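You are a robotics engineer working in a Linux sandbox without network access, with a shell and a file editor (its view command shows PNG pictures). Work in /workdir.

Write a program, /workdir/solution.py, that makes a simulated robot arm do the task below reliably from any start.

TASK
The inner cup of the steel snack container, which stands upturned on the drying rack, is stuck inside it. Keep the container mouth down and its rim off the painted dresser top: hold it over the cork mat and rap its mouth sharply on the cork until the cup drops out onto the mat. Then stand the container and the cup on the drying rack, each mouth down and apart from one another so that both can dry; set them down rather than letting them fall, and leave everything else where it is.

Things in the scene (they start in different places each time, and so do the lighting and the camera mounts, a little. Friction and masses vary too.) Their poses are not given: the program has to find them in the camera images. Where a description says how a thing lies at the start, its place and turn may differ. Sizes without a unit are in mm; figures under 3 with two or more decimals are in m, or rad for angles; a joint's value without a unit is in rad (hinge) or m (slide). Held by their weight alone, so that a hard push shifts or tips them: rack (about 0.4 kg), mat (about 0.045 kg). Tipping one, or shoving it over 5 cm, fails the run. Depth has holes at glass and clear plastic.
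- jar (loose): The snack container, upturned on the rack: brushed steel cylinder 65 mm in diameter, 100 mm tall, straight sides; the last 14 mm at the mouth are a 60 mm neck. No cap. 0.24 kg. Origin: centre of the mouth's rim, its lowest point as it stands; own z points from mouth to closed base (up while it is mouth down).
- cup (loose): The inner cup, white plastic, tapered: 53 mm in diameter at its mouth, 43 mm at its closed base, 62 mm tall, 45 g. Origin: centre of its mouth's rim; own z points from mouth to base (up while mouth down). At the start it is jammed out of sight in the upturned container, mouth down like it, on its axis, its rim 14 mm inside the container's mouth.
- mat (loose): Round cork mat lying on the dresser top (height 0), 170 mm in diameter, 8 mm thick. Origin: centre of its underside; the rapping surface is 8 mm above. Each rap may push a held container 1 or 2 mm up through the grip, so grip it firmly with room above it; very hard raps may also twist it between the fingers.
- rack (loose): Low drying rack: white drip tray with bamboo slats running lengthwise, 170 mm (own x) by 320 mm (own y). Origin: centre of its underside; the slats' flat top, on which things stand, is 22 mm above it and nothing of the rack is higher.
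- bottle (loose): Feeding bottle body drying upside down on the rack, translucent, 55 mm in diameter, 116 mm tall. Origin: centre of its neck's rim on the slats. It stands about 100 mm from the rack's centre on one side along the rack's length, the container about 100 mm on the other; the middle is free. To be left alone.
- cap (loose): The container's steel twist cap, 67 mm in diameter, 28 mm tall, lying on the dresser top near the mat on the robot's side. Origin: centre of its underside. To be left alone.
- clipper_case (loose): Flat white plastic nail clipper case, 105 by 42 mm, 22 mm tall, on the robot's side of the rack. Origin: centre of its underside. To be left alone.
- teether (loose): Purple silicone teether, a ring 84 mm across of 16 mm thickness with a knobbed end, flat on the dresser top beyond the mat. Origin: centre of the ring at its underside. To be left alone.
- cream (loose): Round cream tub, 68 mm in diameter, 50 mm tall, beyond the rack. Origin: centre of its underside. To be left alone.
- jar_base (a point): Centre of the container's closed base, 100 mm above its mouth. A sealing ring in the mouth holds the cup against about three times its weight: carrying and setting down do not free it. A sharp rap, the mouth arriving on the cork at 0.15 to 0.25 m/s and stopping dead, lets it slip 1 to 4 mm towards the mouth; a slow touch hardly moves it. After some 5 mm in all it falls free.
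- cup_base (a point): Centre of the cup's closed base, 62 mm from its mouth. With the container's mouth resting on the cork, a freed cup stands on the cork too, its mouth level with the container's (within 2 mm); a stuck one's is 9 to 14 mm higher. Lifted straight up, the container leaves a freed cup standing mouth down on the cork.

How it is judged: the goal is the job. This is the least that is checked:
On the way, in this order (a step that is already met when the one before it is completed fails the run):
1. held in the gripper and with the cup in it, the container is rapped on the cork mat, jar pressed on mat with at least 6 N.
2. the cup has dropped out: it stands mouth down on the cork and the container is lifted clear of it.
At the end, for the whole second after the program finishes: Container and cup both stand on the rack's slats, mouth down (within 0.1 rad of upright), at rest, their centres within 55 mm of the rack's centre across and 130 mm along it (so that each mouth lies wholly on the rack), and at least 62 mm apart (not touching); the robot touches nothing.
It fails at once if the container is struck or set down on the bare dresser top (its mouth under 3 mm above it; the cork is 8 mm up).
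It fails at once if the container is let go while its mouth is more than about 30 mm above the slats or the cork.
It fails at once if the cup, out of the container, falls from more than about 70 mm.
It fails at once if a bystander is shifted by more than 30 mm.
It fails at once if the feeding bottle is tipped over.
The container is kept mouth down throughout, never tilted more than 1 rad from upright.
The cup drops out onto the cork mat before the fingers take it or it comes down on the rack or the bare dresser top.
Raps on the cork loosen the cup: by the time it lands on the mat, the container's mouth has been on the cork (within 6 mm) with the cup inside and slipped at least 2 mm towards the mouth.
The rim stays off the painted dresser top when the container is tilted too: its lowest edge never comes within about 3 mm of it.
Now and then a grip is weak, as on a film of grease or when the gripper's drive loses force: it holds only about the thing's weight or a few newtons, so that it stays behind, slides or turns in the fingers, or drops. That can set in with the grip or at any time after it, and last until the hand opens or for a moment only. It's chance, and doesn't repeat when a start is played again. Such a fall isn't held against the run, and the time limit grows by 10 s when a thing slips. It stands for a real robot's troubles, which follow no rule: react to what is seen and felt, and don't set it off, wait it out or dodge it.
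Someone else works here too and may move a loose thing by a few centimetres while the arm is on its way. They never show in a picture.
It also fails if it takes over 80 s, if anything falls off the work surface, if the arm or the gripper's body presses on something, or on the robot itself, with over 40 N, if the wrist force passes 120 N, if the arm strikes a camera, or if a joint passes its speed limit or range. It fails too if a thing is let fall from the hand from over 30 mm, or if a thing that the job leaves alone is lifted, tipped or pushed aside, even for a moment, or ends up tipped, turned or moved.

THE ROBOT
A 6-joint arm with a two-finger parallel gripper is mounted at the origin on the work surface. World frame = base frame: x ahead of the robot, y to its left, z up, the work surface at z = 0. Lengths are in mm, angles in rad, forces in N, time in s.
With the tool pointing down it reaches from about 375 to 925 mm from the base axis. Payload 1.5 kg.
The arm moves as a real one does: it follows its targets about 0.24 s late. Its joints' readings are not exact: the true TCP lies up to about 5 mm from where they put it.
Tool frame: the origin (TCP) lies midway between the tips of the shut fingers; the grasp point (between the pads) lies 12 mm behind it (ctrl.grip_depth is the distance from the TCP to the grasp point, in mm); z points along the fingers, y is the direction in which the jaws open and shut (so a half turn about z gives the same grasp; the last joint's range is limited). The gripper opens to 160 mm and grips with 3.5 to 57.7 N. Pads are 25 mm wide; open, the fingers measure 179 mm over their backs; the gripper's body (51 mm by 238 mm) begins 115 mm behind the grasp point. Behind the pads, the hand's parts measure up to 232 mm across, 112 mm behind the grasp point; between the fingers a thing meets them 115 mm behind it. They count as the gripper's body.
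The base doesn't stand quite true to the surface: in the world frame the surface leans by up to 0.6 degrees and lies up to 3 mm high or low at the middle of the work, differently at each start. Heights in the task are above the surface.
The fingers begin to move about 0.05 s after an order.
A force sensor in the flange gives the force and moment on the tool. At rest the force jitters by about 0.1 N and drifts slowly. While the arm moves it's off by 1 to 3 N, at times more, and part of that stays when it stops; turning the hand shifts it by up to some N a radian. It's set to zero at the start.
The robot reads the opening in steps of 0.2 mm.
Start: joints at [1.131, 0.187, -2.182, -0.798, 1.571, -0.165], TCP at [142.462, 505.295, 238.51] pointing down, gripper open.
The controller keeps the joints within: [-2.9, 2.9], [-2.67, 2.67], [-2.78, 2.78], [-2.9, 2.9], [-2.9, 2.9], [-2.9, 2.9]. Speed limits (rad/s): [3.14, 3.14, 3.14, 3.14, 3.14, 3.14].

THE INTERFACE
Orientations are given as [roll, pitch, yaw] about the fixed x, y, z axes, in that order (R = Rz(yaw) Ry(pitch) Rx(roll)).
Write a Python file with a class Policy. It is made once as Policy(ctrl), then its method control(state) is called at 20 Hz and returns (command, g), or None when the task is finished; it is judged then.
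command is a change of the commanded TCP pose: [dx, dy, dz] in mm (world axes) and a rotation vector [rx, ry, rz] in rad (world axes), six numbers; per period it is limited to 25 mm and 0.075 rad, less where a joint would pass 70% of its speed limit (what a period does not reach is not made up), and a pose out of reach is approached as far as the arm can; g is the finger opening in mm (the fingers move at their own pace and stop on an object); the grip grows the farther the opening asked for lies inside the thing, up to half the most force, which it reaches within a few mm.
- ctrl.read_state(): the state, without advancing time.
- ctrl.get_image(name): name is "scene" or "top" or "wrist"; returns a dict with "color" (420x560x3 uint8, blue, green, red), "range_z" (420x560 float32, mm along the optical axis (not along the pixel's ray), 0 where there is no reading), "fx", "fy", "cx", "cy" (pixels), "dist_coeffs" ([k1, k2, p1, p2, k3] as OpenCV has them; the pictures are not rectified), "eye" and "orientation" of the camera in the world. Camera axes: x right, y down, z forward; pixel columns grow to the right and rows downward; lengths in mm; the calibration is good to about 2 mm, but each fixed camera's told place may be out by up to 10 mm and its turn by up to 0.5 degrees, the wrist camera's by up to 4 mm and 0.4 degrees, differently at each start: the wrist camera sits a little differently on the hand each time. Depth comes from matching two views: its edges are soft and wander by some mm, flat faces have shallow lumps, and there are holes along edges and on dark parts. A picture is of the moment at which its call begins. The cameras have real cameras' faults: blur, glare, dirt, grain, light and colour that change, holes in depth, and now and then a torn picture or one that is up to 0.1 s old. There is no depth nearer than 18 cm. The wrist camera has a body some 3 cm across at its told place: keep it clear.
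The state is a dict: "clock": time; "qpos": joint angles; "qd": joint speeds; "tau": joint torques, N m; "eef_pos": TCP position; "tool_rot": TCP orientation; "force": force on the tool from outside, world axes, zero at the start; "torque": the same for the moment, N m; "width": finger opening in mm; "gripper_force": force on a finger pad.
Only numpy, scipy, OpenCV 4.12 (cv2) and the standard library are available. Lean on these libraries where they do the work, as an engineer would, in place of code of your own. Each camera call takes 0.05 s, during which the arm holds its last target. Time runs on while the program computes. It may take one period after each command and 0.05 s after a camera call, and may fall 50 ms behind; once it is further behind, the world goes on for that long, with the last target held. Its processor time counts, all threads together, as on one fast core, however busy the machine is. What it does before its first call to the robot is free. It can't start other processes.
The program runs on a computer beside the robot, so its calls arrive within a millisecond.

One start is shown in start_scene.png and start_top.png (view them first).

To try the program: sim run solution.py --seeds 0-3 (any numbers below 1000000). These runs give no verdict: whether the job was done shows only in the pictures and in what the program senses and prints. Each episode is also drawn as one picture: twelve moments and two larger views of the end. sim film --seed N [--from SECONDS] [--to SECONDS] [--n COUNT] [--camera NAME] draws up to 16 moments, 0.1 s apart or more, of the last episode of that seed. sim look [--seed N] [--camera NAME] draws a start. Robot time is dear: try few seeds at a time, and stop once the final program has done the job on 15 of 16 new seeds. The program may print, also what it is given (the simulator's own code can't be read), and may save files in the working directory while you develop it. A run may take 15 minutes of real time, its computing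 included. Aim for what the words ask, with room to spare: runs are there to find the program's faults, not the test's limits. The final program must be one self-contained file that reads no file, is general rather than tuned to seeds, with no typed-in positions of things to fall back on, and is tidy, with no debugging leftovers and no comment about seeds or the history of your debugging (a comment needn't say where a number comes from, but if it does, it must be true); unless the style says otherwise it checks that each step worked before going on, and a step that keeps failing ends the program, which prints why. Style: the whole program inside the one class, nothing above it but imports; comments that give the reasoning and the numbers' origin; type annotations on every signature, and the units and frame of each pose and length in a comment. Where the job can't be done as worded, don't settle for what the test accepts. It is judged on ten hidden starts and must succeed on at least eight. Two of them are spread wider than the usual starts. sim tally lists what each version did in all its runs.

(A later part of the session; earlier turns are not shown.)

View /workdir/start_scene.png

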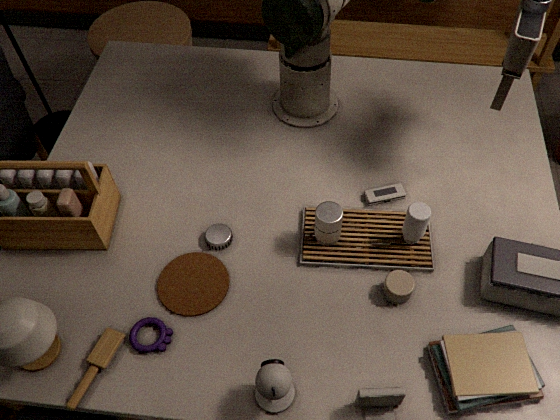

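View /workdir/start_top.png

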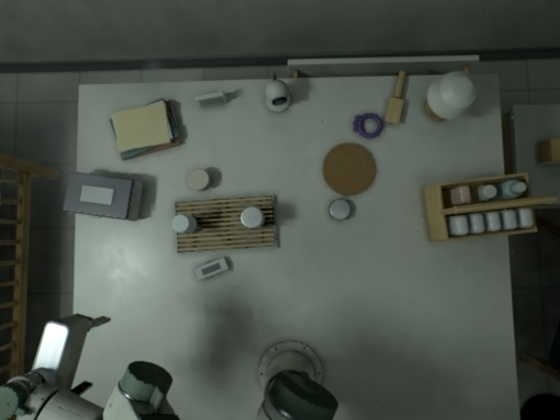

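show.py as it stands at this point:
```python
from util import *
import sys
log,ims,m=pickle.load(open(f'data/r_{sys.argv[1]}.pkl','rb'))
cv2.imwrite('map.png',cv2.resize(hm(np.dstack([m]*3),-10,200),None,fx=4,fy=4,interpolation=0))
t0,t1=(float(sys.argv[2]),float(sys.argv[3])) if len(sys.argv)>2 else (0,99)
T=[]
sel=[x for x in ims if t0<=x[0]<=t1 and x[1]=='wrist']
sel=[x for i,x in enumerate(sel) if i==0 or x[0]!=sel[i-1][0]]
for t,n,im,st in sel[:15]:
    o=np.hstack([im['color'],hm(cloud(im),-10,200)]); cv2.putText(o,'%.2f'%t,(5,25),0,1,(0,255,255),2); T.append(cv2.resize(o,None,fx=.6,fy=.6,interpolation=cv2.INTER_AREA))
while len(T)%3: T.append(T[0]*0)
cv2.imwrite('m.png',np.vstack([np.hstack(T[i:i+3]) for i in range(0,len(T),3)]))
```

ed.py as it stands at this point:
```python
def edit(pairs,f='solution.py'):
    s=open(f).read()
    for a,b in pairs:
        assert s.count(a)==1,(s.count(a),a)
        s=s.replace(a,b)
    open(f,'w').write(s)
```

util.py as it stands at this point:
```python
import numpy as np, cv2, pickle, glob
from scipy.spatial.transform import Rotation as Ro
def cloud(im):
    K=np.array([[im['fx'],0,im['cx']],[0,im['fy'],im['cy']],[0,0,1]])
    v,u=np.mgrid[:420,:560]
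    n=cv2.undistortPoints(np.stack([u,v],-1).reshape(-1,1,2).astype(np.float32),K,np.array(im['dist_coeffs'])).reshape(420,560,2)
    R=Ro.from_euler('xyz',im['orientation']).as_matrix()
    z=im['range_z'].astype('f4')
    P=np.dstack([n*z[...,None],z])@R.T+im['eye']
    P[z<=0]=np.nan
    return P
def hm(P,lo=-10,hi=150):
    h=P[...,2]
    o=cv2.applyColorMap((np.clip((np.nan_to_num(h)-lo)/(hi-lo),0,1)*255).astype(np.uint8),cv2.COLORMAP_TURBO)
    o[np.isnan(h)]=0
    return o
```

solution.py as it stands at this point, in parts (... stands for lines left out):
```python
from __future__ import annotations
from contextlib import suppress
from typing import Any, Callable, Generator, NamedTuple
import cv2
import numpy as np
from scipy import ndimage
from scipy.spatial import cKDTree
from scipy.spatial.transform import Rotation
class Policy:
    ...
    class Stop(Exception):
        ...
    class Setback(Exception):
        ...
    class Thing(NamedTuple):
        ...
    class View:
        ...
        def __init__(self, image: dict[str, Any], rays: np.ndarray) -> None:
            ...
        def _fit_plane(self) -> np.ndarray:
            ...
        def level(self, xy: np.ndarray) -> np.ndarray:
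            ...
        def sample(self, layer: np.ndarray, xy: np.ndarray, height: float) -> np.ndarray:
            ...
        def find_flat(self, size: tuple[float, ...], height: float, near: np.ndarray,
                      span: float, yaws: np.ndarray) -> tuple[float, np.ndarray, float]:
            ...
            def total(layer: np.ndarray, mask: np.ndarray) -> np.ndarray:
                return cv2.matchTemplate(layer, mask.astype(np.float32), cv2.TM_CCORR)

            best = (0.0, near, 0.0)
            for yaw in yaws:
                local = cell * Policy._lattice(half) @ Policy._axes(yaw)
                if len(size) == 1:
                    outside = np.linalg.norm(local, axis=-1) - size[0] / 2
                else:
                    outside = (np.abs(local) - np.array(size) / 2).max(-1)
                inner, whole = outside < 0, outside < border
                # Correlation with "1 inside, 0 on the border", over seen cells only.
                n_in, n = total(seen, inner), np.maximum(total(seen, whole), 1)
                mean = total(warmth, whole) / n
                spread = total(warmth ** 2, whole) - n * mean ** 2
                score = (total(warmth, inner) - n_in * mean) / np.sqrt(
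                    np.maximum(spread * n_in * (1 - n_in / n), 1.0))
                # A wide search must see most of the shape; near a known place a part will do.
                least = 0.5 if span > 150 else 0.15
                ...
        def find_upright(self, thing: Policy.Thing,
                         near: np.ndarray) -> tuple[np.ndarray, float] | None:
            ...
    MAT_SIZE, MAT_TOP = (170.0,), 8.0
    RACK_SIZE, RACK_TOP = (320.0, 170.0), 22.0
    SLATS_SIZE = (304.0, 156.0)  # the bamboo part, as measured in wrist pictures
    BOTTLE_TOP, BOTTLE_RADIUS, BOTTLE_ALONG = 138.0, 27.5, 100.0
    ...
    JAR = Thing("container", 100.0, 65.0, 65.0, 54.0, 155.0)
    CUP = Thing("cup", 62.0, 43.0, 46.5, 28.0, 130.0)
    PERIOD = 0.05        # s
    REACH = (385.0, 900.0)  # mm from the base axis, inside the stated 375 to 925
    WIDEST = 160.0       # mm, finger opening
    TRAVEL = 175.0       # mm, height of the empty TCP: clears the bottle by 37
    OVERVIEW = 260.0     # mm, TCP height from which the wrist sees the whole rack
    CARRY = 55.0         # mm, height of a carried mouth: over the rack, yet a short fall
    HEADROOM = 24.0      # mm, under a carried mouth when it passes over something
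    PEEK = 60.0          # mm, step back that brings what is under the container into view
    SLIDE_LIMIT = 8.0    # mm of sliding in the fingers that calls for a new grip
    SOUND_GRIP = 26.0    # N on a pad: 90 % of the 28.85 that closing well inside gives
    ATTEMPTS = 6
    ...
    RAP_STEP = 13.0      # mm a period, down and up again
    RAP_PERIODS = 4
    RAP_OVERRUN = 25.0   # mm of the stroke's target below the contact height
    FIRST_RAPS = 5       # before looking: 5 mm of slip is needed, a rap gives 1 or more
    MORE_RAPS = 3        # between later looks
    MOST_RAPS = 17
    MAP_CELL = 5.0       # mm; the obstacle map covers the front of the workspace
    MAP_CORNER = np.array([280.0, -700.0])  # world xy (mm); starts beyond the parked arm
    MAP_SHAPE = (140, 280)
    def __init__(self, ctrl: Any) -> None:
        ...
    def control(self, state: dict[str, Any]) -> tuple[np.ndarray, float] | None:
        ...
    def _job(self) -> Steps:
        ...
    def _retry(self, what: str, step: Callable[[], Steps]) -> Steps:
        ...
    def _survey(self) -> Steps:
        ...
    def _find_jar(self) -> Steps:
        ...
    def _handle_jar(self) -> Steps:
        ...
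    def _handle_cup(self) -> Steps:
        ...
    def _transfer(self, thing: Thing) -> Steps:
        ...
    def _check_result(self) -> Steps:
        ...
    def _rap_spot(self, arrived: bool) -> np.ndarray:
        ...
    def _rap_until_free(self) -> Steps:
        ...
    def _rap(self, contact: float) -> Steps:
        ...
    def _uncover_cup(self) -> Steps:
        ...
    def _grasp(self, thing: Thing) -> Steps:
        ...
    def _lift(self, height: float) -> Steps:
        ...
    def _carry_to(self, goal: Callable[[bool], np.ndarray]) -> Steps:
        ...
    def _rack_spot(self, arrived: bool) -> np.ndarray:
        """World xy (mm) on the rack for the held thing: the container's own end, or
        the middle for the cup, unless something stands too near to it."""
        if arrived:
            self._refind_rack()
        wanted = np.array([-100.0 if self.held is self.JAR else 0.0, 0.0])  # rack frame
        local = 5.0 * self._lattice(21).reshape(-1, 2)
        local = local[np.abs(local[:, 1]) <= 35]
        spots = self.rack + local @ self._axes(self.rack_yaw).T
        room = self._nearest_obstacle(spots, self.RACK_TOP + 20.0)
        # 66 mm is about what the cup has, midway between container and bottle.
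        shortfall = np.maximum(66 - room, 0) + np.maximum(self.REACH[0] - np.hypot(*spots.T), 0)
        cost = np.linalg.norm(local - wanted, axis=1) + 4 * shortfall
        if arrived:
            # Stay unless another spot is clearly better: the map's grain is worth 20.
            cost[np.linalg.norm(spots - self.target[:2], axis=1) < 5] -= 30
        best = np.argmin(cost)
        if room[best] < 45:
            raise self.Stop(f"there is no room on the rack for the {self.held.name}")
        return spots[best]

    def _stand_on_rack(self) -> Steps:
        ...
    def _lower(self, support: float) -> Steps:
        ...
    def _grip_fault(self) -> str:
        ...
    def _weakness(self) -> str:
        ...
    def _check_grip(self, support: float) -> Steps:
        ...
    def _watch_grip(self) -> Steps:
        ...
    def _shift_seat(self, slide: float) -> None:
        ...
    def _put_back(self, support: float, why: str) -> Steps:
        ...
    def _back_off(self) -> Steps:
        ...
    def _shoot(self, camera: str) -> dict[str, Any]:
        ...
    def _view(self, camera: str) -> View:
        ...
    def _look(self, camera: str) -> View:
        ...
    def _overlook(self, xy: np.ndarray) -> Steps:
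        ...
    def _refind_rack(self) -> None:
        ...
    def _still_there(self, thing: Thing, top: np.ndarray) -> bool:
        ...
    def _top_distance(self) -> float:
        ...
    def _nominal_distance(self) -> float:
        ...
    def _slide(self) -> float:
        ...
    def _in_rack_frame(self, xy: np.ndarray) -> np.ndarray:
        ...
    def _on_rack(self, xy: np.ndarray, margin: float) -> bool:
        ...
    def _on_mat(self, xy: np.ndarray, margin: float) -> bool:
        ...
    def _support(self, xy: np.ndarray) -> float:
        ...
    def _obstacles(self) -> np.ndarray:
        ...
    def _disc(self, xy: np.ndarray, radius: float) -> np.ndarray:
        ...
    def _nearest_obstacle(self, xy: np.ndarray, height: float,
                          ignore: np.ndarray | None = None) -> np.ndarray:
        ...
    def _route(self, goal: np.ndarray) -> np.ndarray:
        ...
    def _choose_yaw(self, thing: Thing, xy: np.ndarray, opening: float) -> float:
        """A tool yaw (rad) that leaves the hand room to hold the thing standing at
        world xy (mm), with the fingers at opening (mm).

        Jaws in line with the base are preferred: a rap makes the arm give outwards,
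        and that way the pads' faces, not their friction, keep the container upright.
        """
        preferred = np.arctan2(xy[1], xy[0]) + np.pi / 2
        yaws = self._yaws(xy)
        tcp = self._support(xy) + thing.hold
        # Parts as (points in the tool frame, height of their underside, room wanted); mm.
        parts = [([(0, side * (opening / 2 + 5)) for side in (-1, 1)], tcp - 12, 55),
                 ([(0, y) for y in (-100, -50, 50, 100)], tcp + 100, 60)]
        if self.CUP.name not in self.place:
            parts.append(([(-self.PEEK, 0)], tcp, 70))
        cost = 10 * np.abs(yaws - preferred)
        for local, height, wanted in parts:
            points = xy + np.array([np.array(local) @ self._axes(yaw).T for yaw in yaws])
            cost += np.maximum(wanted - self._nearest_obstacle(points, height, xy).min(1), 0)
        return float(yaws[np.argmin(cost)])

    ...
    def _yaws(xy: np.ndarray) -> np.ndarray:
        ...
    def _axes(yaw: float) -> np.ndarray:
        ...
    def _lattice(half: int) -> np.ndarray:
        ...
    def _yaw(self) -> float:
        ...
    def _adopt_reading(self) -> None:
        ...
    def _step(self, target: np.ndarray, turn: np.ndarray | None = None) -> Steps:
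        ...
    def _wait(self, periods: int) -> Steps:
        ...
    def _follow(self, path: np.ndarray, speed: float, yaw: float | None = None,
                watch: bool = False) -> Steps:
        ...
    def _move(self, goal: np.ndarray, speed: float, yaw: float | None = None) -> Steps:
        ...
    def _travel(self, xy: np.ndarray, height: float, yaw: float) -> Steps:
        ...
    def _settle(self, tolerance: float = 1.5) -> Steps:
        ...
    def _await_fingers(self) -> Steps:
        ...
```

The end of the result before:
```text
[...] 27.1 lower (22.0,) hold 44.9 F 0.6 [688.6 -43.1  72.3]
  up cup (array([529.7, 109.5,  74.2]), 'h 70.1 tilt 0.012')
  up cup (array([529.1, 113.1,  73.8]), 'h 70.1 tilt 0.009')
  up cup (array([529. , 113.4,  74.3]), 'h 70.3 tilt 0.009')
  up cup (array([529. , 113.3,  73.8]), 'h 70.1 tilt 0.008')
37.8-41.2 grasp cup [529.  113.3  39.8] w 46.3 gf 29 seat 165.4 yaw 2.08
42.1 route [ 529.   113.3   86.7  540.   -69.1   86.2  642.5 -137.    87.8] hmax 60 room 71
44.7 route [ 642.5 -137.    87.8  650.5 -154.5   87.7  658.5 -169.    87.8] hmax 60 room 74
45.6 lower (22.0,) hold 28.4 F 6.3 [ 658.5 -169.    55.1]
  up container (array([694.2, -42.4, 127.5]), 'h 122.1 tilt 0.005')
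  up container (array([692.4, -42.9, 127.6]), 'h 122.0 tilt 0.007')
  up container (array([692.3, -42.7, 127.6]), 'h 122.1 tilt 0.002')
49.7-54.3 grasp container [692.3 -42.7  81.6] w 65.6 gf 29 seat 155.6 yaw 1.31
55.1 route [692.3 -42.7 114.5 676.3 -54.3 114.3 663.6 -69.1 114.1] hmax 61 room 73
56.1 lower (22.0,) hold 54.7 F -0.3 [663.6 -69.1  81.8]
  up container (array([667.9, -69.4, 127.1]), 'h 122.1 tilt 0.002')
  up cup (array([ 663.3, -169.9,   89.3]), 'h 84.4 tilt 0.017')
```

```bash
cd /workdir; grep -A3 "25.2 route" data/r_658_-169moved.txt; python3 show.py 658_-169moved 26.5 28;  grep flat data/r_*.txt | awk '{print $3,$4,$5}' | sort | head -50 | tr '\n' ';'
```

View /workdir/m.png

```text
25.2 route [540.7  51.3 142.9 600.  -25.2 103.9 688.6 -43.1 105.5] hmax 99 room 76
  flat (304.0, 156.0) 0.64 [ 667.5 -147. ] 4.78
27.1 lower (22.0,) hold 44.9 F 0.6 [688.6 -43.1  72.3]
  up cup (array([529.7, 109.5,  74.2]), 'h 70.1 tilt 0.012')
(170.0,) 0.87 [528.5;(170.0,) 0.89 [528.5;(170.0,) 0.92 [;(170.0,) 0.93 [;(170.0,) 0.93 [;(170.0,) 0.93 [;(170.0,) 0.93 [534.5;(170.0,) 0.94 [;(170.0,) 0.95 [;(170.0,) 0.95 [;(170.0,) 0.95 [;(170.0,) 0.95 [;(170.0,) 0.95 [;(170.0,) 0.95 [;(170.0,) 0.96 [518.5;(304.0, 156.0) 0.64;(304.0, 156.0) 0.75;(304.0, 156.0) 0.80;(304.0, 156.0) 0.81;(304.0, 156.0) 0.81;(304.0, 156.0) 0.83;(304.0, 156.0) 0.83;(304.0, 156.0) 0.85;(304.0, 156.0) 0.86;(304.0, 156.0) 0.86;(304.0, 156.0) 0.87;(304.0, 156.0) 0.88;(304.0, 156.0) 0.88;(304.0, 156.0) 0.89;(304.0, 156.0) 0.89;(304.0, 156.0) 0.89;(304.0, 156.0) 0.89;(304.0, 156.0) 0.90;(304.0, 156.0) 0.90;(304.0, 156.0) 0.90;(304.0, 156.0) 0.90;(304.0, 156.0) 0.90;(304.0, 156.0) 0.91;(304.0, 156.0) 0.92;(304.0, 156.0) 0.92;(304.0, 156.0) 0.92;(304.0, 156.0) 0.93;(304.0, 156.0) 0.94;(304.0, 156.0) 0.94;
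```

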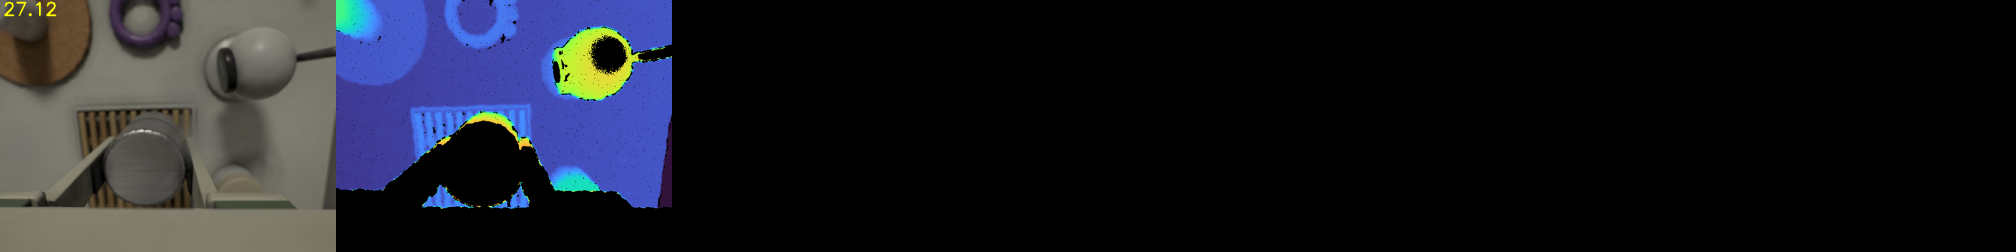

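```bash
cd /workdir; python3 - <<'E'
from ed import edit
edit([("least = 0.5 if span > 150 else 0.15","least = 0.5 if span > 150 else 0.05"),
("# Stay unless another spot is clearly better: the map's grain is worth 20.","# Stay unless another spot is clearly better: one map cell is worth 20.")])
E
cat > t3.py <<'E'
from util import *
from solution import Policy as P
np.set_printoptions(precision=0,suppress=True)
class C:
    def get_image(s,n): return s.im
    def read_state(s): return s.st
rng=np.random.default_rng(0);T=[]
for f in sorted(glob.glob('data/r_*.pkl')):
    log,ims,m=pickle.load(open(f,'rb')); c=C(); c.st=log[0]; p=P(c); r=np.array([float(x) for x in f[7:-4].replace('moved','').replace('weak','').split('_')])
    W=[x for x in ims if x[1]=='wrist']
    t,n,im,st=W[-1]; c.im=dict(im,range_z=im['range_z'].astype('f4')); p.state=st; v=p._look(n)
    _,r,yaw=v.find_flat(P.SLATS_SIZE,22,r,30,np.arange(1,2.2,.04))
    k=(v.points[...,0]>720)&(abs(v.points[...,1])<330)&(v.height>110)&(v.height<230); 
    if k.any(): i=np.argsort(v.height[k])[-3:]; print('tallest',v.points[k][i],v.height[k][i])
    T.append(np.hstack([im['color'],hm(cloud(im),0,200)]))
    for t,n,im,st in W:
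        if not p._on_rack.__func__(type('x',(),dict(_in_rack_frame=lambda s,xy:(xy-r)@P._axes(yaw),RACK_SIZE=P.RACK_SIZE))(),st['eef_pos'][:2],20) or np.abs(st['qd']).max()>.08: continue
        c.im=dict(im,range_z=im['range_z'].astype('f4')); p.state=st; v=p._look(n)
        o=[v.find_flat(P.SLATS_SIZE,22,r+d,60,yaw+.04*np.arange(-5,6)) for d in ((0,0),(25,25),(-25,-25))]
        print(f,round(t,1),st['eef_pos'][2].round(),*['%.2f %s %.2f |'%(a,b-r,y-yaw) for a,b,y in o])
cv2.imwrite('m.png',np.vstack(T))
E
python3 t3.py
```

View /workdir/m.png

```text
data/r_506_152.pkl 22.1 104.0 0.92 [ 0. -4.] 0.00 | 0.90 [ 5. 13.] 0.00 | 0.91 [ -5. -21.] 0.00 |
data/r_506_152.pkl 33.4 97.0 0.85 [0. 0.] 0.00 | 0.82 [1. 1.] 0.00 | 0.82 [-1. -1.] 0.00 |
data/r_506_152.pkl 37.7 263.0 0.87 [0. 0.] 0.00 | 0.85 [1. 1.] 0.00 | 0.84 [3. 3.] 0.00 |
tallest [[741.  46. 233.]
 [740.  45. 233.]
 [740.  46. 234.]] [224. 224. 226.]
data/r_538_144weak.pkl 33.4 105.0 0.88 [4. 0.] 0.00 | 0.87 [ 9. 25.] 0.00 | 0.87 [ -1. -37.] 0.00 |
data/r_538_144weak.pkl 44.7 89.0 0.88 [4. 4.] 0.00 | 0.86 [5. 9.] 0.00 | 0.86 [ 3. -1.] 0.00 |
data/r_538_144weak.pkl 49.2 266.0 0.89 [0. 0.] 0.00 | 0.87 [1. 1.] 0.00 | 0.87 [ 3. -1.] 0.00 |
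tallest [[723. 130. 227.]
 [727. 131. 233.]
 [826.  60. 234.]] [224. 230. 230.]
data/r_626_131moved.pkl 32.9 101.0 0.94 [0. 4.] 0.00 | 0.91 [1. 5.] 0.00 | 0.91 [-1.  3.] 0.00 |
data/r_626_131moved.pkl 33.2 101.0 0.94 [0. 4.] 0.00 | 0.91 [1. 5.] 0.00 | 0.92 [-1.  3.] 0.00 |
data/r_626_131moved.pkl 33.9 100.0 0.94 [0. 4.] 0.00 | 0.91 [1. 5.] 0.04 | 0.92 [-1.  3.] 0.00 |
data/r_626_131moved.pkl 51.2 85.0 0.92 [0. 0.] 0.00 | 0.89 [1. 1.] 0.00 | 0.90 [-1. -1.] 0.00 |
data/r_626_131moved.pkl 51.5 85.0 0.91 [0. 0.] 0.00 | 0.88 [1. 1.] 0.04 | 0.89 [-1. -1.] 0.00 |
data/r_626_131moved.pkl 52.1 84.0 0.92 [0. 0.] 0.00 | 0.89 [1. 1.] 0.00 | 0.89 [-1. -1.] 0.00 |
data/r_626_131moved.pkl 56.2 261.0 0.94 [0. 0.] 0.00 | 0.91 [1. 1.] 0.00 | 0.92 [-1.  3.] 0.00 |
tallest [[ 767. -174.  230.]
 [ 766. -172.  233.]
 [ 792. -266.  233.]] [224. 226. 226.]
data/r_658_-169moved.pkl 27.1 105.0 0.90 [4. 4.] 0.04 | 0.89 [5. 1.] 0.04 | 0.89 [3. 3.] 0.04 |
data/r_658_-169moved.pkl 44.7 88.0 0.78 [0. 0.] 0.00 | 0.76 [1. 1.] 0.04 | 0.76 [-1. -1.] 0.00 |
data/r_658_-169moved.pkl 45.0 88.0 0.78 [0. 0.] 0.00 | 0.76 [1. 1.] 0.04 | 0.76 [-1. -1.] 0.00 |
data/r_658_-169moved.pkl 45.6 87.0 0.81 [0. 0.] 0.00 | 0.78 [1. 1.] 0.04 | 0.79 [-1. -1.] 0.00 |
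data/r_658_-169moved.pkl 49.7 264.0 0.81 [0. 0.] 0.00 | 0.78 [1. 1.] 0.00 | 0.79 [-1. -1.] 0.00 |
data/r_658_-169moved.pkl 51.3 182.0 0.89 [0. 0.] 0.04 | 0.86 [1. 1.] 0.04 | 0.86 [-1. -1.] 0.04 |
data/r_658_-169moved.pkl 52.4 147.0 0.89 [0. 0.] 0.04 | 0.86 [1. 1.] 0.04 | 0.86 [-1. -1.] 0.00 |
data/r_658_-169moved.pkl 53.7 83.0 0.90 [0. 0.] 0.04 | 0.88 [1. 1.] 0.04 | 0.87 [-1.  3.] 0.04 |
data/r_658_-169moved.pkl 54.3 82.0 0.91 [4. 0.] 0.04 | 0.90 [5. 1.] 0.04 | 0.89 [-5.  3.] 0.00 |
data/r_658_-169moved.pkl 55.3 114.0 0.90 [4. 0.] 0.04 | 0.88 [1. 1.] 0.04 | 0.87 [ 3. -1.] 0.04 |
data/r_658_-169moved.pkl 56.1 115.0 0.83 [0. 0.] 0.04 | 0.81 [1. 1.] 0.04 | 0.80 [-5.  3.] 0.00 |
data/r_658_-169moved.pkl 60.7 265.0 0.83 [0. 0.] 0.00 | 0.80 [1. 1.] 0.00 | 0.80 [-1. -1.] 0.00 |
```

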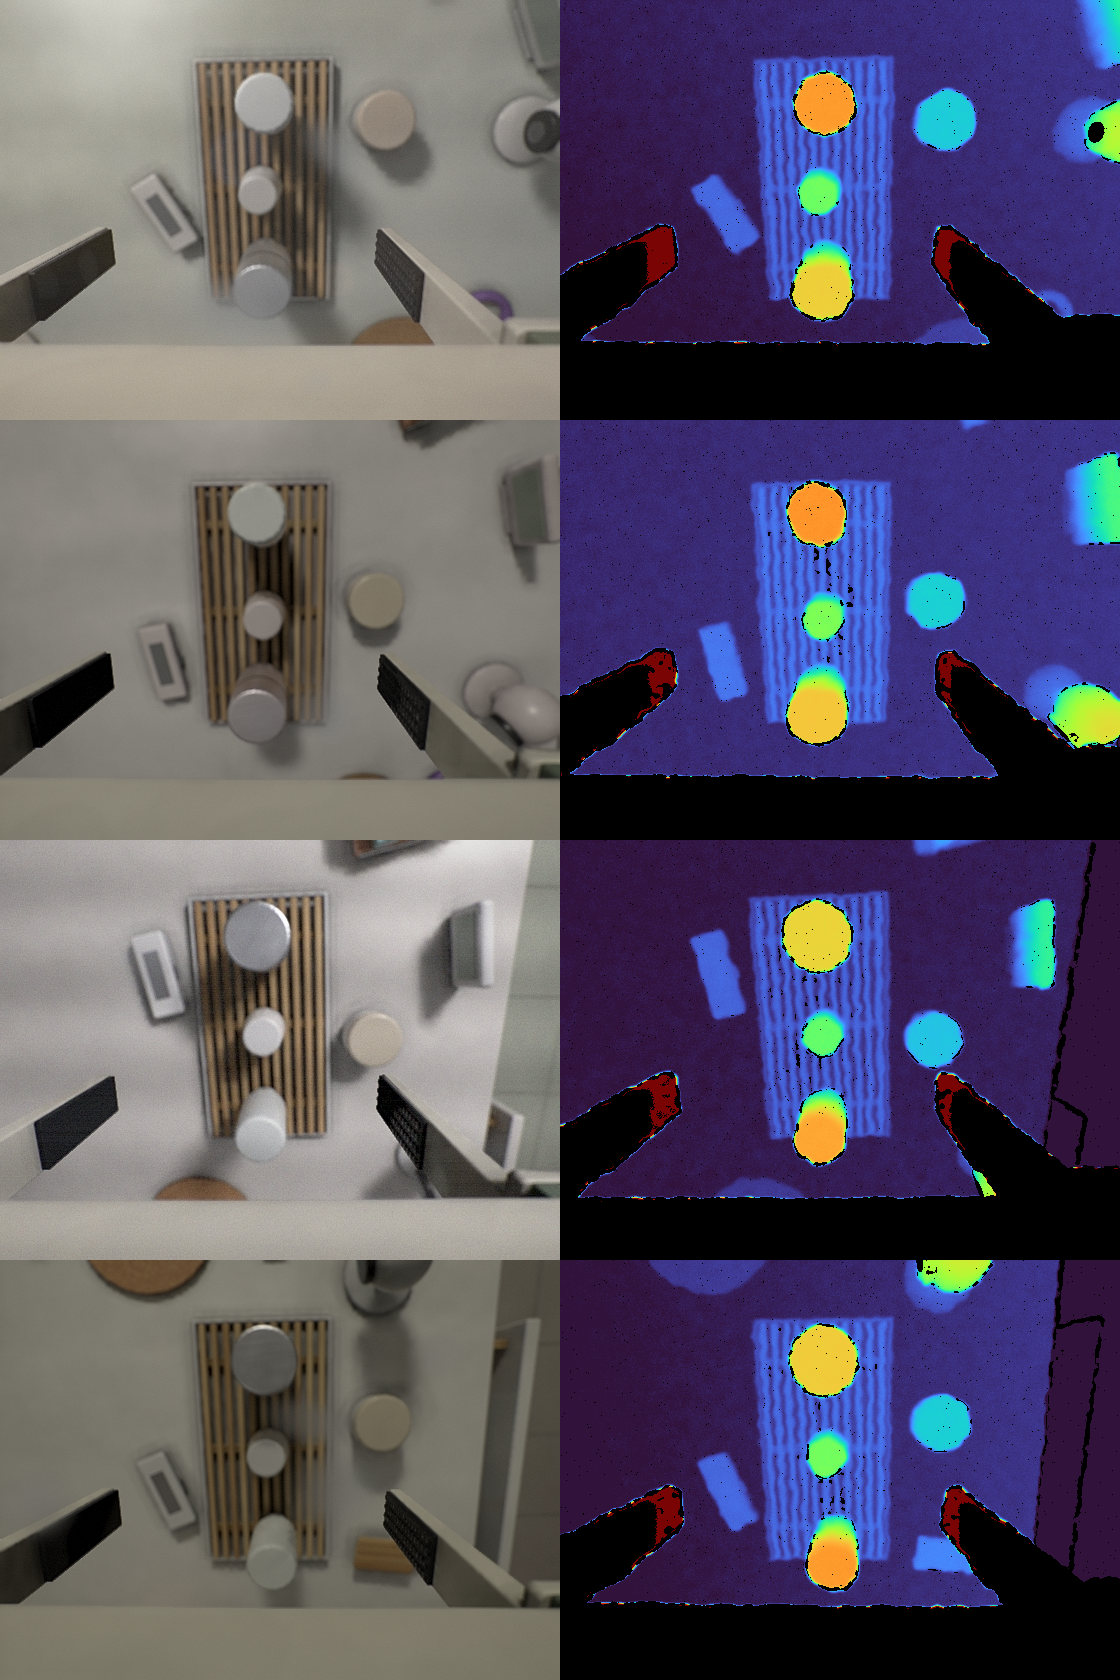

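```bash
cd /workdir; sed -i 's/tcp + 100, 60)/tcp + 85, 60)/' solution.py; sed -n '195,800p' solution.py; awk 'length>104' solution.py
```

```text
    JAR = Thing("container", 100.0, 65.0, 65.0, 54.0, 155.0)
    CUP = Thing("cup", 62.0, 43.0, 46.5, 28.0, 130.0)

    PERIOD = 0.05        # s
    REACH = (385.0, 900.0)  # mm from the base axis, inside the stated 375 to 925
    WIDEST = 160.0       # mm, finger opening
    TRAVEL = 175.0       # mm, height of the empty TCP: clears the bottle by 37
    OVERVIEW = 260.0     # mm, TCP height from which the wrist sees the whole rack
    CARRY = 55.0         # mm, height of a carried mouth: over the rack, yet a short fall
    HEADROOM = 24.0      # mm, under a carried mouth when it passes over something
    PEEK = 60.0          # mm, step back that brings what is under the container into view
    SLIDE_LIMIT = 8.0    # mm of sliding in the fingers that calls for a new grip
    SOUND_GRIP = 26.0    # N on a pad: 90 % of the 28.85 that closing well inside gives
    ATTEMPTS = 6

    # The arm's lag rounds off the bottom of a stroke, so the target has to run
    # well past the cork for the mouth to arrive at speed. By the measured step
    # response, these figures give an arrival at about 0.21 m/s.
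    RAP_STEP = 13.0      # mm a period, down and up again
    RAP_PERIODS = 4
    RAP_OVERRUN = 25.0   # mm of the stroke's target below the contact height
    FIRST_RAPS = 5       # before looking: 5 mm of slip is needed, a rap gives 1 or more
    MORE_RAPS = 3        # between later looks
    MOST_RAPS = 17

    MAP_CELL = 5.0       # mm; the obstacle map covers the front of the workspace
    MAP_CORNER = np.array([280.0, -700.0])  # world xy (mm); starts beyond the parked arm
    MAP_SHAPE = (140, 280)

    def __init__(self, ctrl: Any) -> None:
        self.ctrl = ctrl
        self.state = ctrl.read_state()
        self.target = np.zeros(3)  # commanded TCP position, world mm
        self.attitude = Rotation.identity()  # commanded tool orientation, world
        self._adopt_reading()
        self.opening = float(self.state["width"])  # commanded finger opening, mm
        self.rays: dict[str, np.ndarray] = {}  # per camera
        # The wrist camera's place (mm) and pixel rays in the tool frame.
        self.wrist_eye, self.wrist_rays = np.zeros(3), np.zeros(0)
        self.view: Policy.View | None = None  # the latest picture
        self.map = np.zeros(self.MAP_SHAPE, np.float32)  # height of what stands in each cell, mm
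        # World xy (mm) of each cell's centre.
        self.cells = self.MAP_CORNER + self.MAP_CELL * (np.dstack(np.indices(self.MAP_SHAPE)) + 0.5)
        self.mat = np.zeros(2)     # centre, world xy mm
        self.rack = np.zeros(2)    # centre, world xy mm
        self.rack_yaw = 0.0        # heading of its length, from the container's end to the bottle's
        self.place: dict[str, np.ndarray] = {}  # last known world xy (mm) of container and cup
        self.held: Policy.Thing | None = None
        self.hold = 0.0            # TCP above the held thing's mouth, mm
        self.seat = 0.0            # what _top_distance() gives while it sits so, mm
        self.jar_slipped = False
        self.raps = 0
        self.job = self._job()

    def control(self, state: dict[str, Any]) -> tuple[np.ndarray, float] | None:
        self.state = state
        try:
            return next(self.job), self.opening
        except StopIteration:
            print("Done: container and cup stand mouth down on the rack.")
        except self.Stop as reason:
            print(f"Stopped: {reason}.")
        return None

    # ------------------------------------------------------------------ the job

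    def _job(self) -> Steps:
        yield from self._retry("finding the rack and the mat", self._survey)
        yield from self._retry("finding the container", self._find_jar)
        yield from self._retry("emptying and racking the container", self._handle_jar)
        yield from self._retry("racking the cup", self._handle_cup)
        yield from self._retry("the final check", self._check_result)

    def _retry(self, what: str, step: Callable[[], Steps]) -> Steps:
        """Runs a step until it works, letting go and rising after each setback."""
        for _ in range(self.ATTEMPTS):
            try:
                return (yield from step())
            except self.Setback as reason:
                print(f"{self.state['clock']:.1f} s, {what}: {reason}.")
                yield from self._back_off()
        raise self.Stop(f"{what} failed {self.ATTEMPTS} times")

    def _survey(self) -> Steps:
        """Finds rack and mat to about 15 mm with the better of the fixed cameras."""
        self._shoot("wrist")
        yield from self._wait(1)
        middle = np.array([np.mean(self.REACH), 0.0])
        racks, mats = [], []
        for camera in ("scene", "top"):
            view = self._look(camera)
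            racks.append(view.find_flat(self.SLATS_SIZE, self.RACK_TOP, middle, 500.0,
                                        np.arange(0.0, np.pi, 0.16)))
            mats.append(view.find_flat(self.MAT_SIZE, self.MAT_TOP, middle, 500.0, np.zeros(1)))
        rack_score, self.rack, self.rack_yaw = max(racks, key=lambda fit: fit[0])
        mat_score, self.mat, _ = max(mats, key=lambda fit: fit[0])
        if min(rack_score, mat_score) < 0.6:
            raise self.Setback("no clear view of both")

    def _find_jar(self) -> Steps:
        """Looks over the whole rack and notes which end the container is at."""
        yield from self._overlook(self.rack)
        self._refind_rack()
        found = self.view.find_upright(self.JAR, self.rack)
        if found is None or not self._on_rack(found[0][:2], 0.0):
            raise self.Setback("it is not seen on the rack")
        self.place[self.JAR.name] = found[0][:2]
        if self._in_rack_frame(found[0][:2])[0] > 0:
            self.rack_yaw += np.pi

    def _handle_jar(self) -> Steps:
        """Takes the container from wherever it stands and does what is left to do."""
        yield from self._grasp(self.JAR)
        if self.CUP.name in self.place:
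            # It may have come down over the cup again.
            covers_cup = np.linalg.norm(self.place[self.CUP.name] - self.target[:2]) < 40
            yield from (self._uncover_cup() if covers_cup else self._lift(self.CARRY))
        elif self._on_mat(self.target[:2], 30.0):
            yield from self._rap_until_free()
        else:
            # A fall is a rap too, and may have freed the cup in the wrong place.
            yield from (self._uncover_cup() if self.jar_slipped else self._lift(self.CARRY))
            if self.CUP.name in self.place:
                print("Not as asked: the cup came out when the container slipped, unrapped.")
            else:
                yield from self._carry_to(self._rap_spot)
                yield from self._rap_until_free()
        yield from self._stand_on_rack()

    def _handle_cup(self) -> Steps:
        yield from self._transfer(self.CUP)

    def _transfer(self, thing: Thing) -> Steps:
        """Moves the thing from wherever it stands to its place on the rack."""
        yield from self._grasp(thing)
        yield from self._lift(self.CARRY)
        yield from self._stand_on_rack()

    def _check_result(self) -> Steps:
        """Looks at both things on the rack, and moves one that stands badly."""
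        yield from self._overlook(self.rack)
        self._refind_rack()
        for thing, other in ((self.JAR, self.CUP), (self.CUP, self.JAR)):
            found = self.view.find_upright(thing, self.place[thing.name])
            if found is None:
                raise self.Setback(f"the {thing.name} is not seen standing mouth down")
            self.place[thing.name], tilt = found[0][:2], found[1]
            apart = np.linalg.norm(self.place[thing.name] - self.place[other.name])
            # The task's limits (30 mm from the edge, 62 mm apart) with some to spare.
            if not self._on_rack(self.place[thing.name], 38.0) or apart < 70 or tilt > 0.1:
                yield from self._transfer(thing)
                raise self.Setback(f"the {thing.name} had to be set down again")

    # ------------------------------------------------------------------ rapping

    def _rap_spot(self, arrived: bool) -> np.ndarray:
        """World xy (mm) to rap at: the middle of the mat."""
        if arrived:
            score, centre, _ = self.view.find_flat(self.MAT_SIZE, self.MAT_TOP, self.mat, 90.0,
                                                   np.zeros(1))
            if score < 0.6:
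                raise self.Stop("the cork mat is not under the container")
            self.mat = centre
        return self.mat

    def _rap_until_free(self) -> Steps:
        """Raps the held container on the cork below it until the cup is seen to be out."""
        while self.raps < self.MOST_RAPS:
            spot = self.target[:2].copy()
            contact = yield from self._lower(self.MAT_TOP)
            if self.hold > self.JAR.hold + self.SLIDE_LIMIT:
                raise self.Setback("the container has slid too far out of the fingers to rap")
            for _ in range(max(self.FIRST_RAPS - self.raps, self.MORE_RAPS)):
                contact = yield from self._rap(contact)
            yield from self._uncover_cup()
            if self.CUP.name in self.place:
                return
            yield from self._move(np.r_[spot, self.target[2]], 200.0)
        raise self.Stop(f"the cup is still stuck after {self.raps} raps")

    def _rap(self, contact: float) -> Steps:
        """One stroke. contact is the TCP's world z (mm) with the mouth on the cork;
        returns its new value, as the container may ride up in the fingers."""
        top = contact - self.RAP_OVERRUN + self.RAP_STEP * self.RAP_PERIODS
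        yield from self._move(np.r_[self.target[:2], top], 200.0)
        yield from self._settle(3.0)
        # A container that hangs lower than thought would be driven into the cork.
        yield from self._check_grip(self.MAT_TOP)
        lowest = top
        for dz in [-self.RAP_STEP] * self.RAP_PERIODS + [self.RAP_STEP] * self.RAP_PERIODS + [0] * 5:
            yield from self._step(self.target + (0, 0, dz))
            lowest = min(lowest, self.state["eef_pos"][2])
        self.raps += 1
        self._shift_seat(lowest - contact)
        # A sound grip gives way by 1 or 2 mm; 25 mm in all would bring the pads
        # down to the neck.
        if contact - lowest > 6.0 or self.hold < self.JAR.hold - 25:
            yield from self._put_back(self.MAT_TOP, "the container rode up in the fingers")
        return lowest

    def _uncover_cup(self) -> Steps:
        """Lifts the container straight off a cup that may be standing under it,
        steps back, and notes the cup's place if it is there."""
        spot = self.target[:2].copy()
        yield from self._lift(self._support(spot) + self.CUP.height + self.HEADROOM)
        yield from self._move(self.target - np.r_[self.PEEK * self._axes(self._yaw())[:, 0], 0], 200.0)
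        yield from self._settle()
        for _ in range(2):
            found = self._look("wrist").find_upright(self.CUP, spot)
            if found is not None:
                self.place[self.CUP.name] = found[0][:2]
                return
        if self._nearest_obstacle(spot, self._support(spot) + 30.0) < 20:
            raise self.Stop("the cup is out, but does not stand mouth down")

    # ----------------------------------------------------------------- handling

    def _grasp(self, thing: Thing) -> Steps:
        """Finds the thing near its last known place and closes the fingers on it."""
        xy = self.place[thing.name]
        yaw = self._choose_yaw(thing, xy, thing.opening)
        self.opening = thing.opening
        yield from self._travel(xy, self.TRAVEL, yaw)
        # Follow it until it is seen from just above, right under the hand.
        for _ in range(5):
            yield from self._settle()
            found = (self._look("wrist").find_upright(thing, xy)
                     or self._look("wrist").find_upright(thing, xy))
            if found is None:
                yield from self._overlook(xy)
                found = self.view.find_upright(thing, xy)
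                self.opening = thing.opening
            if found is None:
                raise self.Setback(f"the {thing.name} is not seen standing mouth down")
            top = found[0]
            xy = self.place[thing.name] = top[:2]
            above = top + (0, 0, 18.0)
            if np.linalg.norm(above - self.target) < 4:
                break
            if np.linalg.norm(xy - self.target[:2]) > 25:
                yaw = self._choose_yaw(thing, xy, thing.opening)
                yield from self._travel(xy, self.TRAVEL, yaw)
            yield from self._move(above, 300.0, yaw)
        else:
            raise self.Setback(f"the {thing.name} does not stay in one place")

        yield from self._move(top - (0, 0, thing.height - thing.hold), 180.0)
        yield from self._settle()
        if not (self._still_there(thing, top) or self._still_there(thing, top)):
            raise self.Setback(f"the {thing.name} is no longer between the fingers")
        # 20 mm inside the thing gives the full grip, and shows at once if it is gone.
        self.opening = thing.waist - 20.0
        yield from self._await_fingers()
        if abs(self.state["width"] - thing.waist) > 5:
            raise self.Setback(f"the fingers closed to {self.state['width']:.0f} mm")
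        self.held, self.hold = thing, thing.hold
        # Holes in the depth can only make it read short, which would pass for a slide later.
        self.seat = max(float(np.median([self._top_distance() for _ in range(3)])),
                        self._nominal_distance() - 3.0)
        self.map[self._disc(xy, 45.0)] = self._support(xy)
        if fault := self._weakness():
            raise self.Setback(fault)

    def _lift(self, height: float) -> Steps:
        """Raises the held thing's mouth straight up to the height (mm), and checks
        that it came along."""
        support = self._support(self.target[:2])
        z = self.view.level(self.target) + height + self.hold
        yield from self._move(np.r_[self.target[:2], z], 160.0)
        yield from self._settle(3.0)
        yield from self._check_grip(support)

    def _carry_to(self, goal: Callable[[bool], np.ndarray]) -> Steps:
        """Carries the held thing to goal(False), world xy in mm. goal(True) gives
        the place anew from a fresh picture, in case its support has been moved."""
        xy = goal(False)
        for _ in range(4):
            path = self._route(xy)
            yield from self._move(path[0], 200.0)
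            yaw = self._choose_yaw(self.held, xy, self.held.waist + 30.0)
            # At 240 mm/s the double step after a picture is still within one period's.
            yield from self._follow(path, 240.0, yaw, watch=True)
            yield from self._settle()
            self._look("wrist")
            xy = goal(True)
            if np.linalg.norm(xy - self.target[:2]) < 12:
< truncated lines 287-343 >
...ure."""
        slide = self._slide()
        if slide > self.SLIDE_LIMIT:
            self._shift_seat(slide)
            self.jar_slipped |= self.held is self.JAR
            return f"the {self.held.name} slid {slide:.0f} mm in the fingers"
        return self._weakness()

    def _weakness(self) -> str:
        """A complaint if the pads press with less than the force asked of them."""
        force = self.ctrl.read_state()["gripper_force"]
        return f"the grip has sunk to {force:.0f} N" if force < self.SOUND_GRIP else ""

    def _check_grip(self, support: float) -> Steps:
        """Puts the held thing back on the support (height, mm) if the grip is failing."""
        if fault := self._grip_fault():
            yield from self._put_back(support, fault)

    def _watch_grip(self) -> Steps:
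        """On the way: if the grip is failing, the thing is put down at once where the
        rack or the cork has room for it. Over the paint it has to be carried on."""
        fault = self._grip_fault()
        here = self.state["eef_pos"][:2]
        support = self._support(here)
        if (fault and (self._on_rack(here, 40.0) or self._on_mat(here, 45.0))
                and self._nearest_obstacle(here, support + 15.0) > 55):
            # The target is ahead of the arm by the lag: call it back.
            yield from self._step(np.r_[here, self.target[2]])
            yield from self._move(np.r_[here, self.target[2]], 240.0)
            yield from self._wait(5)
            yield from self._put_back(support, fault)

    def _shift_seat(self, slide: float) -> None:
        """Notes that the held thing sits slide (mm) nearer the fingertips than it did."""
        self.hold += slide
        self.seat += slide

    def _put_back(self, support: float, why: str) -> Steps:
        """Stands a badly held thing on the support below it (height in mm), so that it
        can be gripped anew."""
        yield from self._lower(support)
        raise self.Setback(why)

    def _back_off(self) -> Steps:
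        """Lets go of a thing that is standing, and rises clear of it."""
        thing, self.held = self.held, None
        if thing is not None:
            xy = self.place[thing.name] = self.state["eef_pos"][:2].copy()
            self.map[self._disc(xy, thing.waist / 2)] = self._support(xy) + thing.height
            yield from self._wait(4)  # the lag: let the touch ease off first
        self.opening = min(max(self.opening, self.state["width"] + 30.0), self.WIDEST)
        yield from self._await_fingers()
        z = self.view.level(self.target) + self.TRAVEL
        yield from self._move(np.r_[self.target[:2], max(z, self.target[2])], 300.0)

    # --------------------------------------------------------------- perception

    def _shoot(self, camera: str) -> dict[str, Any]:
        """Takes a picture; the first time, also works out the camera's pixel rays."""
        image = self.ctrl.get_image(camera)
        if camera not in self.rays:
            rows, columns = image["range_z"].shape
            pixels = np.dstack(np.meshgrid(np.arange(columns), np.arange(rows))).astype(np.float32)
            matrix = np.array([[image["fx"], 0, image["cx"]], [0, image["fy"], image["cy"]], [0, 0, 1]])
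            unit = cv2.undistortPoints(pixels.reshape(-1, 1, 2), matrix, np.asarray(image["dist_coeffs"]))
            self.rays[camera] = np.dstack([unit.reshape(rows, columns, 2),
                                           np.ones((rows, columns), np.float32)])
            if camera == "wrist":  # the arm is at rest for its first picture
                tool = Rotation.from_euler("xyz", self.state["tool_rot"])
                turn = tool.inv() * Rotation.from_euler("xyz", image["orientation"])
                self.wrist_eye = tool.inv().apply(image["eye"] - self.state["eef_pos"])
                self.wrist_rays = cv2.transform(self.rays[camera], turn.as_matrix())
        return image

    def _view(self, camera: str) -> View:
        """A usable picture; a spoilt one is taken again, twice at most."""
        for _ in range(2):
            with suppress(self.Stop):
                return self.View(self._shoot(camera), self.rays[camera])
        return self.View(self._shoot(camera), self.rays[camera])

    def _look(self, camera: str) -> View:
        """Takes a picture with the arm at rest and enters it in the obstacle map."""
        view = self.view = self._view(camera)
        # Depth edges are smeared between near and far into points that hang in the
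        # air: leave out pixels near a hole or a step (2.5 %, well over the noise).
        step = cv2.morphologyEx(view.depth, cv2.MORPH_GRADIENT, np.ones((5, 5), np.uint8))
        valid = step < 0.025 * view.depth
        points, heights = view.points[valid], view.height[valid]
        # The fingers and what they hold are no obstacles (tool frame, z up).
        offset = points - self.state["eef_pos"]
        x, y = np.abs(offset[:, :2] @ self._axes(self._yaw())).T
        own = (x < 30) & (np.abs(y - self.state["width"] / 2) < 30) & (offset[:, 2] > -12)
        if self.held is not None:
            own |= np.hypot(x, y) < 45
        cells = np.floor((points[:, :2] - self.MAP_CORNER) / self.MAP_CELL).astype(int)
        keep = ~own & (cells >= 0).all(1) & (cells < self.MAP_SHAPE).all(1)
        fresh = np.full(self.MAP_SHAPE, -np.inf, np.float32)
        np.maximum.at(fresh, tuple(cells[keep].T), heights[keep].astype(np.float32))
        self.map = np.where(np.isfinite(fresh), fresh, self.map)
        return view

    def _overlook(self, xy: np.ndarray) -> Steps:
        """Takes a wrist picture from high above world xy (mm), with the fingers wide
        open and to either side of the rack, so that they hide nothing on it."""
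        self.opening = self.WIDEST
        yaws = self._yaws(xy)
        yield from self._travel(xy, self.OVERVIEW, yaws[np.argmin(np.abs(np.sin(yaws - self.rack_yaw)))])
        # Once at rest after a long move the arm reads what it was told, to under 1 mm.
        yield from self._wait(14)
        self._adopt_reading()
        self._look("wrist")

    def _refind_rack(self) -> None:
        """Updates the rack's pose from the latest picture, if that shows it well."""
        score, centre, yaw = self.view.find_flat(self.SLATS_SIZE, self.RACK_TOP, self.rack, 60.0,
                                                 self.rack_yaw + 0.04 * np.arange(-5, 6))
        if score > 0.6:
            self.rack, self.rack_yaw = centre, yaw

    def _still_there(self, thing: Thing, top: np.ndarray) -> bool:
        """Whether the thing's base is still at top (world mm), with the fingers round
        it. It is too near for depth, so the test is that nothing shows through."""
        view = self._view("wrist")
        height = top[2] - view.level(top)
        turn = np.linspace(0, 2 * np.pi, 36, endpoint=False)
        ring = top[:2] + (thing.top / 2 - 6) * np.dstack([np.cos(turn), np.sin(turn)])
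        return (view.sample(view.height < height - 20, ring, height) > 0.5).mean() < 0.1

    def _top_distance(self) -> float:
        """How far the held thing's base lies beyond the wrist camera along the tool
        axis (mm). It is too near for depth, but the edge of it that faces away from
        the camera stands out against the scene, and that edge's bearing tells."""
        depth = self._shoot("wrist")["range_z"]
        eye, rays = self.wrist_eye, self.wrist_rays  # tool frame, as all below
        slope = rays[..., :2] / rays[..., 2:]
        beyond = (depth > 0) & (eye[2] + depth * rays[..., 2] > self.hold - 10)
        # Each ray's distance at the plane of that edge; keep those that cross it
        # midway between the fingers. Rays passing behind the edge see the scene.
        distance = (eye[0] + self.held.top / 2) / np.maximum(-slope[..., 0], 1e-3)
        strip = (np.abs(eye[1] + slope[..., 1] * distance) < 5) & (distance < -eye[2] + 15)
        if (strip & beyond).sum() < 20:
            # It sits so deep that the hand hides the edge: go by where it should be.
            return self._nominal_distance()
        return float(np.percentile(distance[strip & beyond], 98))

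    def _nominal_distance(self) -> float:
        """What _top_distance() should be, going by the sizes alone (mm)."""
        return float(-self.wrist_eye[2] - (self.held.height - self.hold))

    def _slide(self) -> float:
        """How far the held thing has slid towards the fingertips (mm)."""
        slide = self._top_distance() - self.seat
        if abs(slide) > 4:  # one picture may be torn or stale
            slide = float(np.median([slide] + [self._top_distance() - self.seat for _ in range(2)]))
        return slide

    def _in_rack_frame(self, xy: np.ndarray) -> np.ndarray:
        """World xy to (along, across) from the rack's centre; mm."""
        return (xy - self.rack) @ self._axes(self.rack_yaw)

    def _on_rack(self, xy: np.ndarray, margin: float) -> bool:
        """Whether world xy lies at least margin inside the rack's edge; mm."""
        return bool((np.abs(self._in_rack_frame(xy)) < np.array(self.RACK_SIZE) / 2 - margin).all())

    def _on_mat(self, xy: np.ndarray, margin: float) -> bool:
        """Whether world xy lies at least margin inside the mat's edge; mm."""
        return bool(np.linalg.norm(xy - self.mat) < self.MAT_SIZE[0] / 2 - margin)

    def _support(self, xy: np.ndarray) -> float:
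        """Height (mm) of what a thing standing at world xy (mm) stands on."""
        if self._on_rack(xy, 0.0):
            return self.RACK_TOP
        return self.MAT_TOP if self._on_mat(xy, 0.0) else 0.0

    # ----------------------------------------------------------------- planning

    def _obstacles(self) -> np.ndarray:
        """The obstacle map (heights, mm) without lone specks, and with the bottle at
        its usual place on the rack as well: being translucent it may give no depth."""
        heights = ndimage.rank_filter(self.map, -3, size=3)
        bottle = self.rack + self.BOTTLE_ALONG * self._axes(self.rack_yaw)[:, 0]
        heights[self._disc(bottle, self.BOTTLE_RADIUS)] = self.BOTTLE_TOP
        return heights

    def _disc(self, xy: np.ndarray, radius: float) -> np.ndarray:
        """Mask of the map's cells within radius of world xy; mm."""
        return np.linalg.norm(self.cells - xy, axis=-1) < radius

    def _nearest_obstacle(self, xy: np.ndarray, height: float,
                          ignore: np.ndarray | None = None) -> np.ndarray:
        """Distance from each world xy to the nearest thing taller than height,
        leaving out the thing that stands at ignore (world xy). All in mm."""
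        tall = self._obstacles() > height
        if ignore is not None:
            tall &= ~self._disc(ignore, 45.0)
        if not tall.any():
            return np.full(xy.shape[:-1], np.inf)
        return cKDTree(self.cells[tall]).query(xy)[0]

    def _route(self, goal: np.ndarray) -> np.ndarray:
        """A path of the TCP (world xyz, mm) that takes the held thing to above goal
        (world xy, mm). It keeps low and goes round tall things where it can, so that
        a slip is no great fall, and rises over those it has to pass close by."""
        start = self.target[:2]
        length = np.linalg.norm(goal - start)
        # Candidates: parabolas, with their control point anywhere round the midpoint.
        bends = (start + goal) / 2 + length / 12 * self._lattice(9).reshape(-1, 1, 2)
        u = np.linspace(0, 1, 61)[:, None]
        paths = (1 - u) ** 2 * start + 2 * u * (1 - u) * bends + u ** 2 * goal
        radii = np.linalg.norm(paths, axis=-1)
        paths = paths[radii.min(1) > min(self.REACH[0], radii[0, 0], radii[0, -1]) - 1]
        if not len(paths):
            raise self.Stop(f"there is no way within reach for the {self.held.name}")
        steps = np.linalg.norm(np.diff(paths, axis=1, prepend=paths[:, :1]), axis=-1)
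        run = np.cumsum(steps, axis=1)

        # Pass over whatever is within the fingers' backs (10 mm) plus 20 mm.
        cells = round((self.held.waist / 2 + 30) / self.MAP_CELL)
        footprint = (np.linalg.norm(self._lattice(cells), axis=-1) <= cells).astype(np.uint8)
        needed = np.maximum(cv2.dilate(self._obstacles(), footprint) + self.HEADROOM, self.CARRY)
        index = np.moveaxis((paths - self.cells[0, 0]) / self.MAP_CELL, -1, 0)
        heights = ndimage.map_coordinates(needed, index, order=0, mode="nearest")
        heights[:, 0] = np.maximum(heights[:, 0], self.target[2] - self.view.level(start) - self.hold)
        # Ramp up and down at 1 in 1.
        heights = (heights[:, None] - np.abs(run[:, None] - run[..., None])).max(-1)

        room = self._nearest_obstacle(paths, self.CARRY - self.HEADROOM)
        cost = steps * (1 + (heights - self.CARRY) / 10 + np.maximum(110 - room, 0) / 25)
        best = np.argmin(cost.sum(1))
        return np.c_[paths[best], self.view.level(paths[best]) + heights[best] + self.hold]

    def _choose_yaw(self, thing: Thing, xy: np.ndarray, opening: float) -> float:
        """A tool yaw (rad) that leaves the hand room to hold the thing standing at
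        world xy (mm), with the fingers at opening (mm).

        Jaws in line with the base are preferred: a rap makes the arm give outwards,
        and that way the pads' faces, not their friction, keep the container upright.
        """
        preferred = np.arctan2(xy[1], xy[0]) + np.pi / 2
        yaws = self._yaws(xy)
        tcp = self._support(xy) + thing.hold
        # Parts as (points in the tool frame, height of their underside, room wanted); mm.
        parts = [([(0, side * (opening / 2 + 5)) for side in (-1, 1)], tcp - 12, 55),
                 ([(0, y) for y in (-100, -50, 50, 100)], tcp + 85, 60)]
        if self.CUP.name not in self.place:
            parts.append(([(-self.PEEK, 0)], tcp, 70))
        cost = 10 * np.abs(yaws - preferred)
        for local, height, wanted in parts:
            points = xy + np.array([np.array(local) @ self._axes(yaw).T for yaw in yaws])
            cost += np.maximum(wanted - self._nearest_obstacle(points, height, xy).min(1), 0)
        return float(yaws[np.argmin(cost)])

    @staticmethod
    def _yaws(xy: np.ndarray) -> np.ndarray:
        """The tool yaws (rad) on offer at world xy (mm): a half turn, after which grasps
        repeat, placed to keep the last joint between -2.6 and 0.7 (its limit is 2.9)."""
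        return np.arctan2(xy[1], xy[0]) + np.pi / 2 + 0.1 * np.arange(-23, 9)

    @staticmethod
    def _axes(yaw: float) -> np.ndarray:
        """2x2 matrix whose columns are the x and y axes turned by yaw (rad)."""
        return np.array([[np.cos(yaw), -np.sin(yaw)], [np.sin(yaw), np.cos(yaw)]])

            unit = cv2.undistortPoints(pixels.reshape(-1, 1, 2), matrix, np.asarray(image["dist_coeffs"]))
        yield from self._travel(xy, self.OVERVIEW, yaws[np.argmin(np.abs(np.sin(yaws - self.rack_yaw)))])
```

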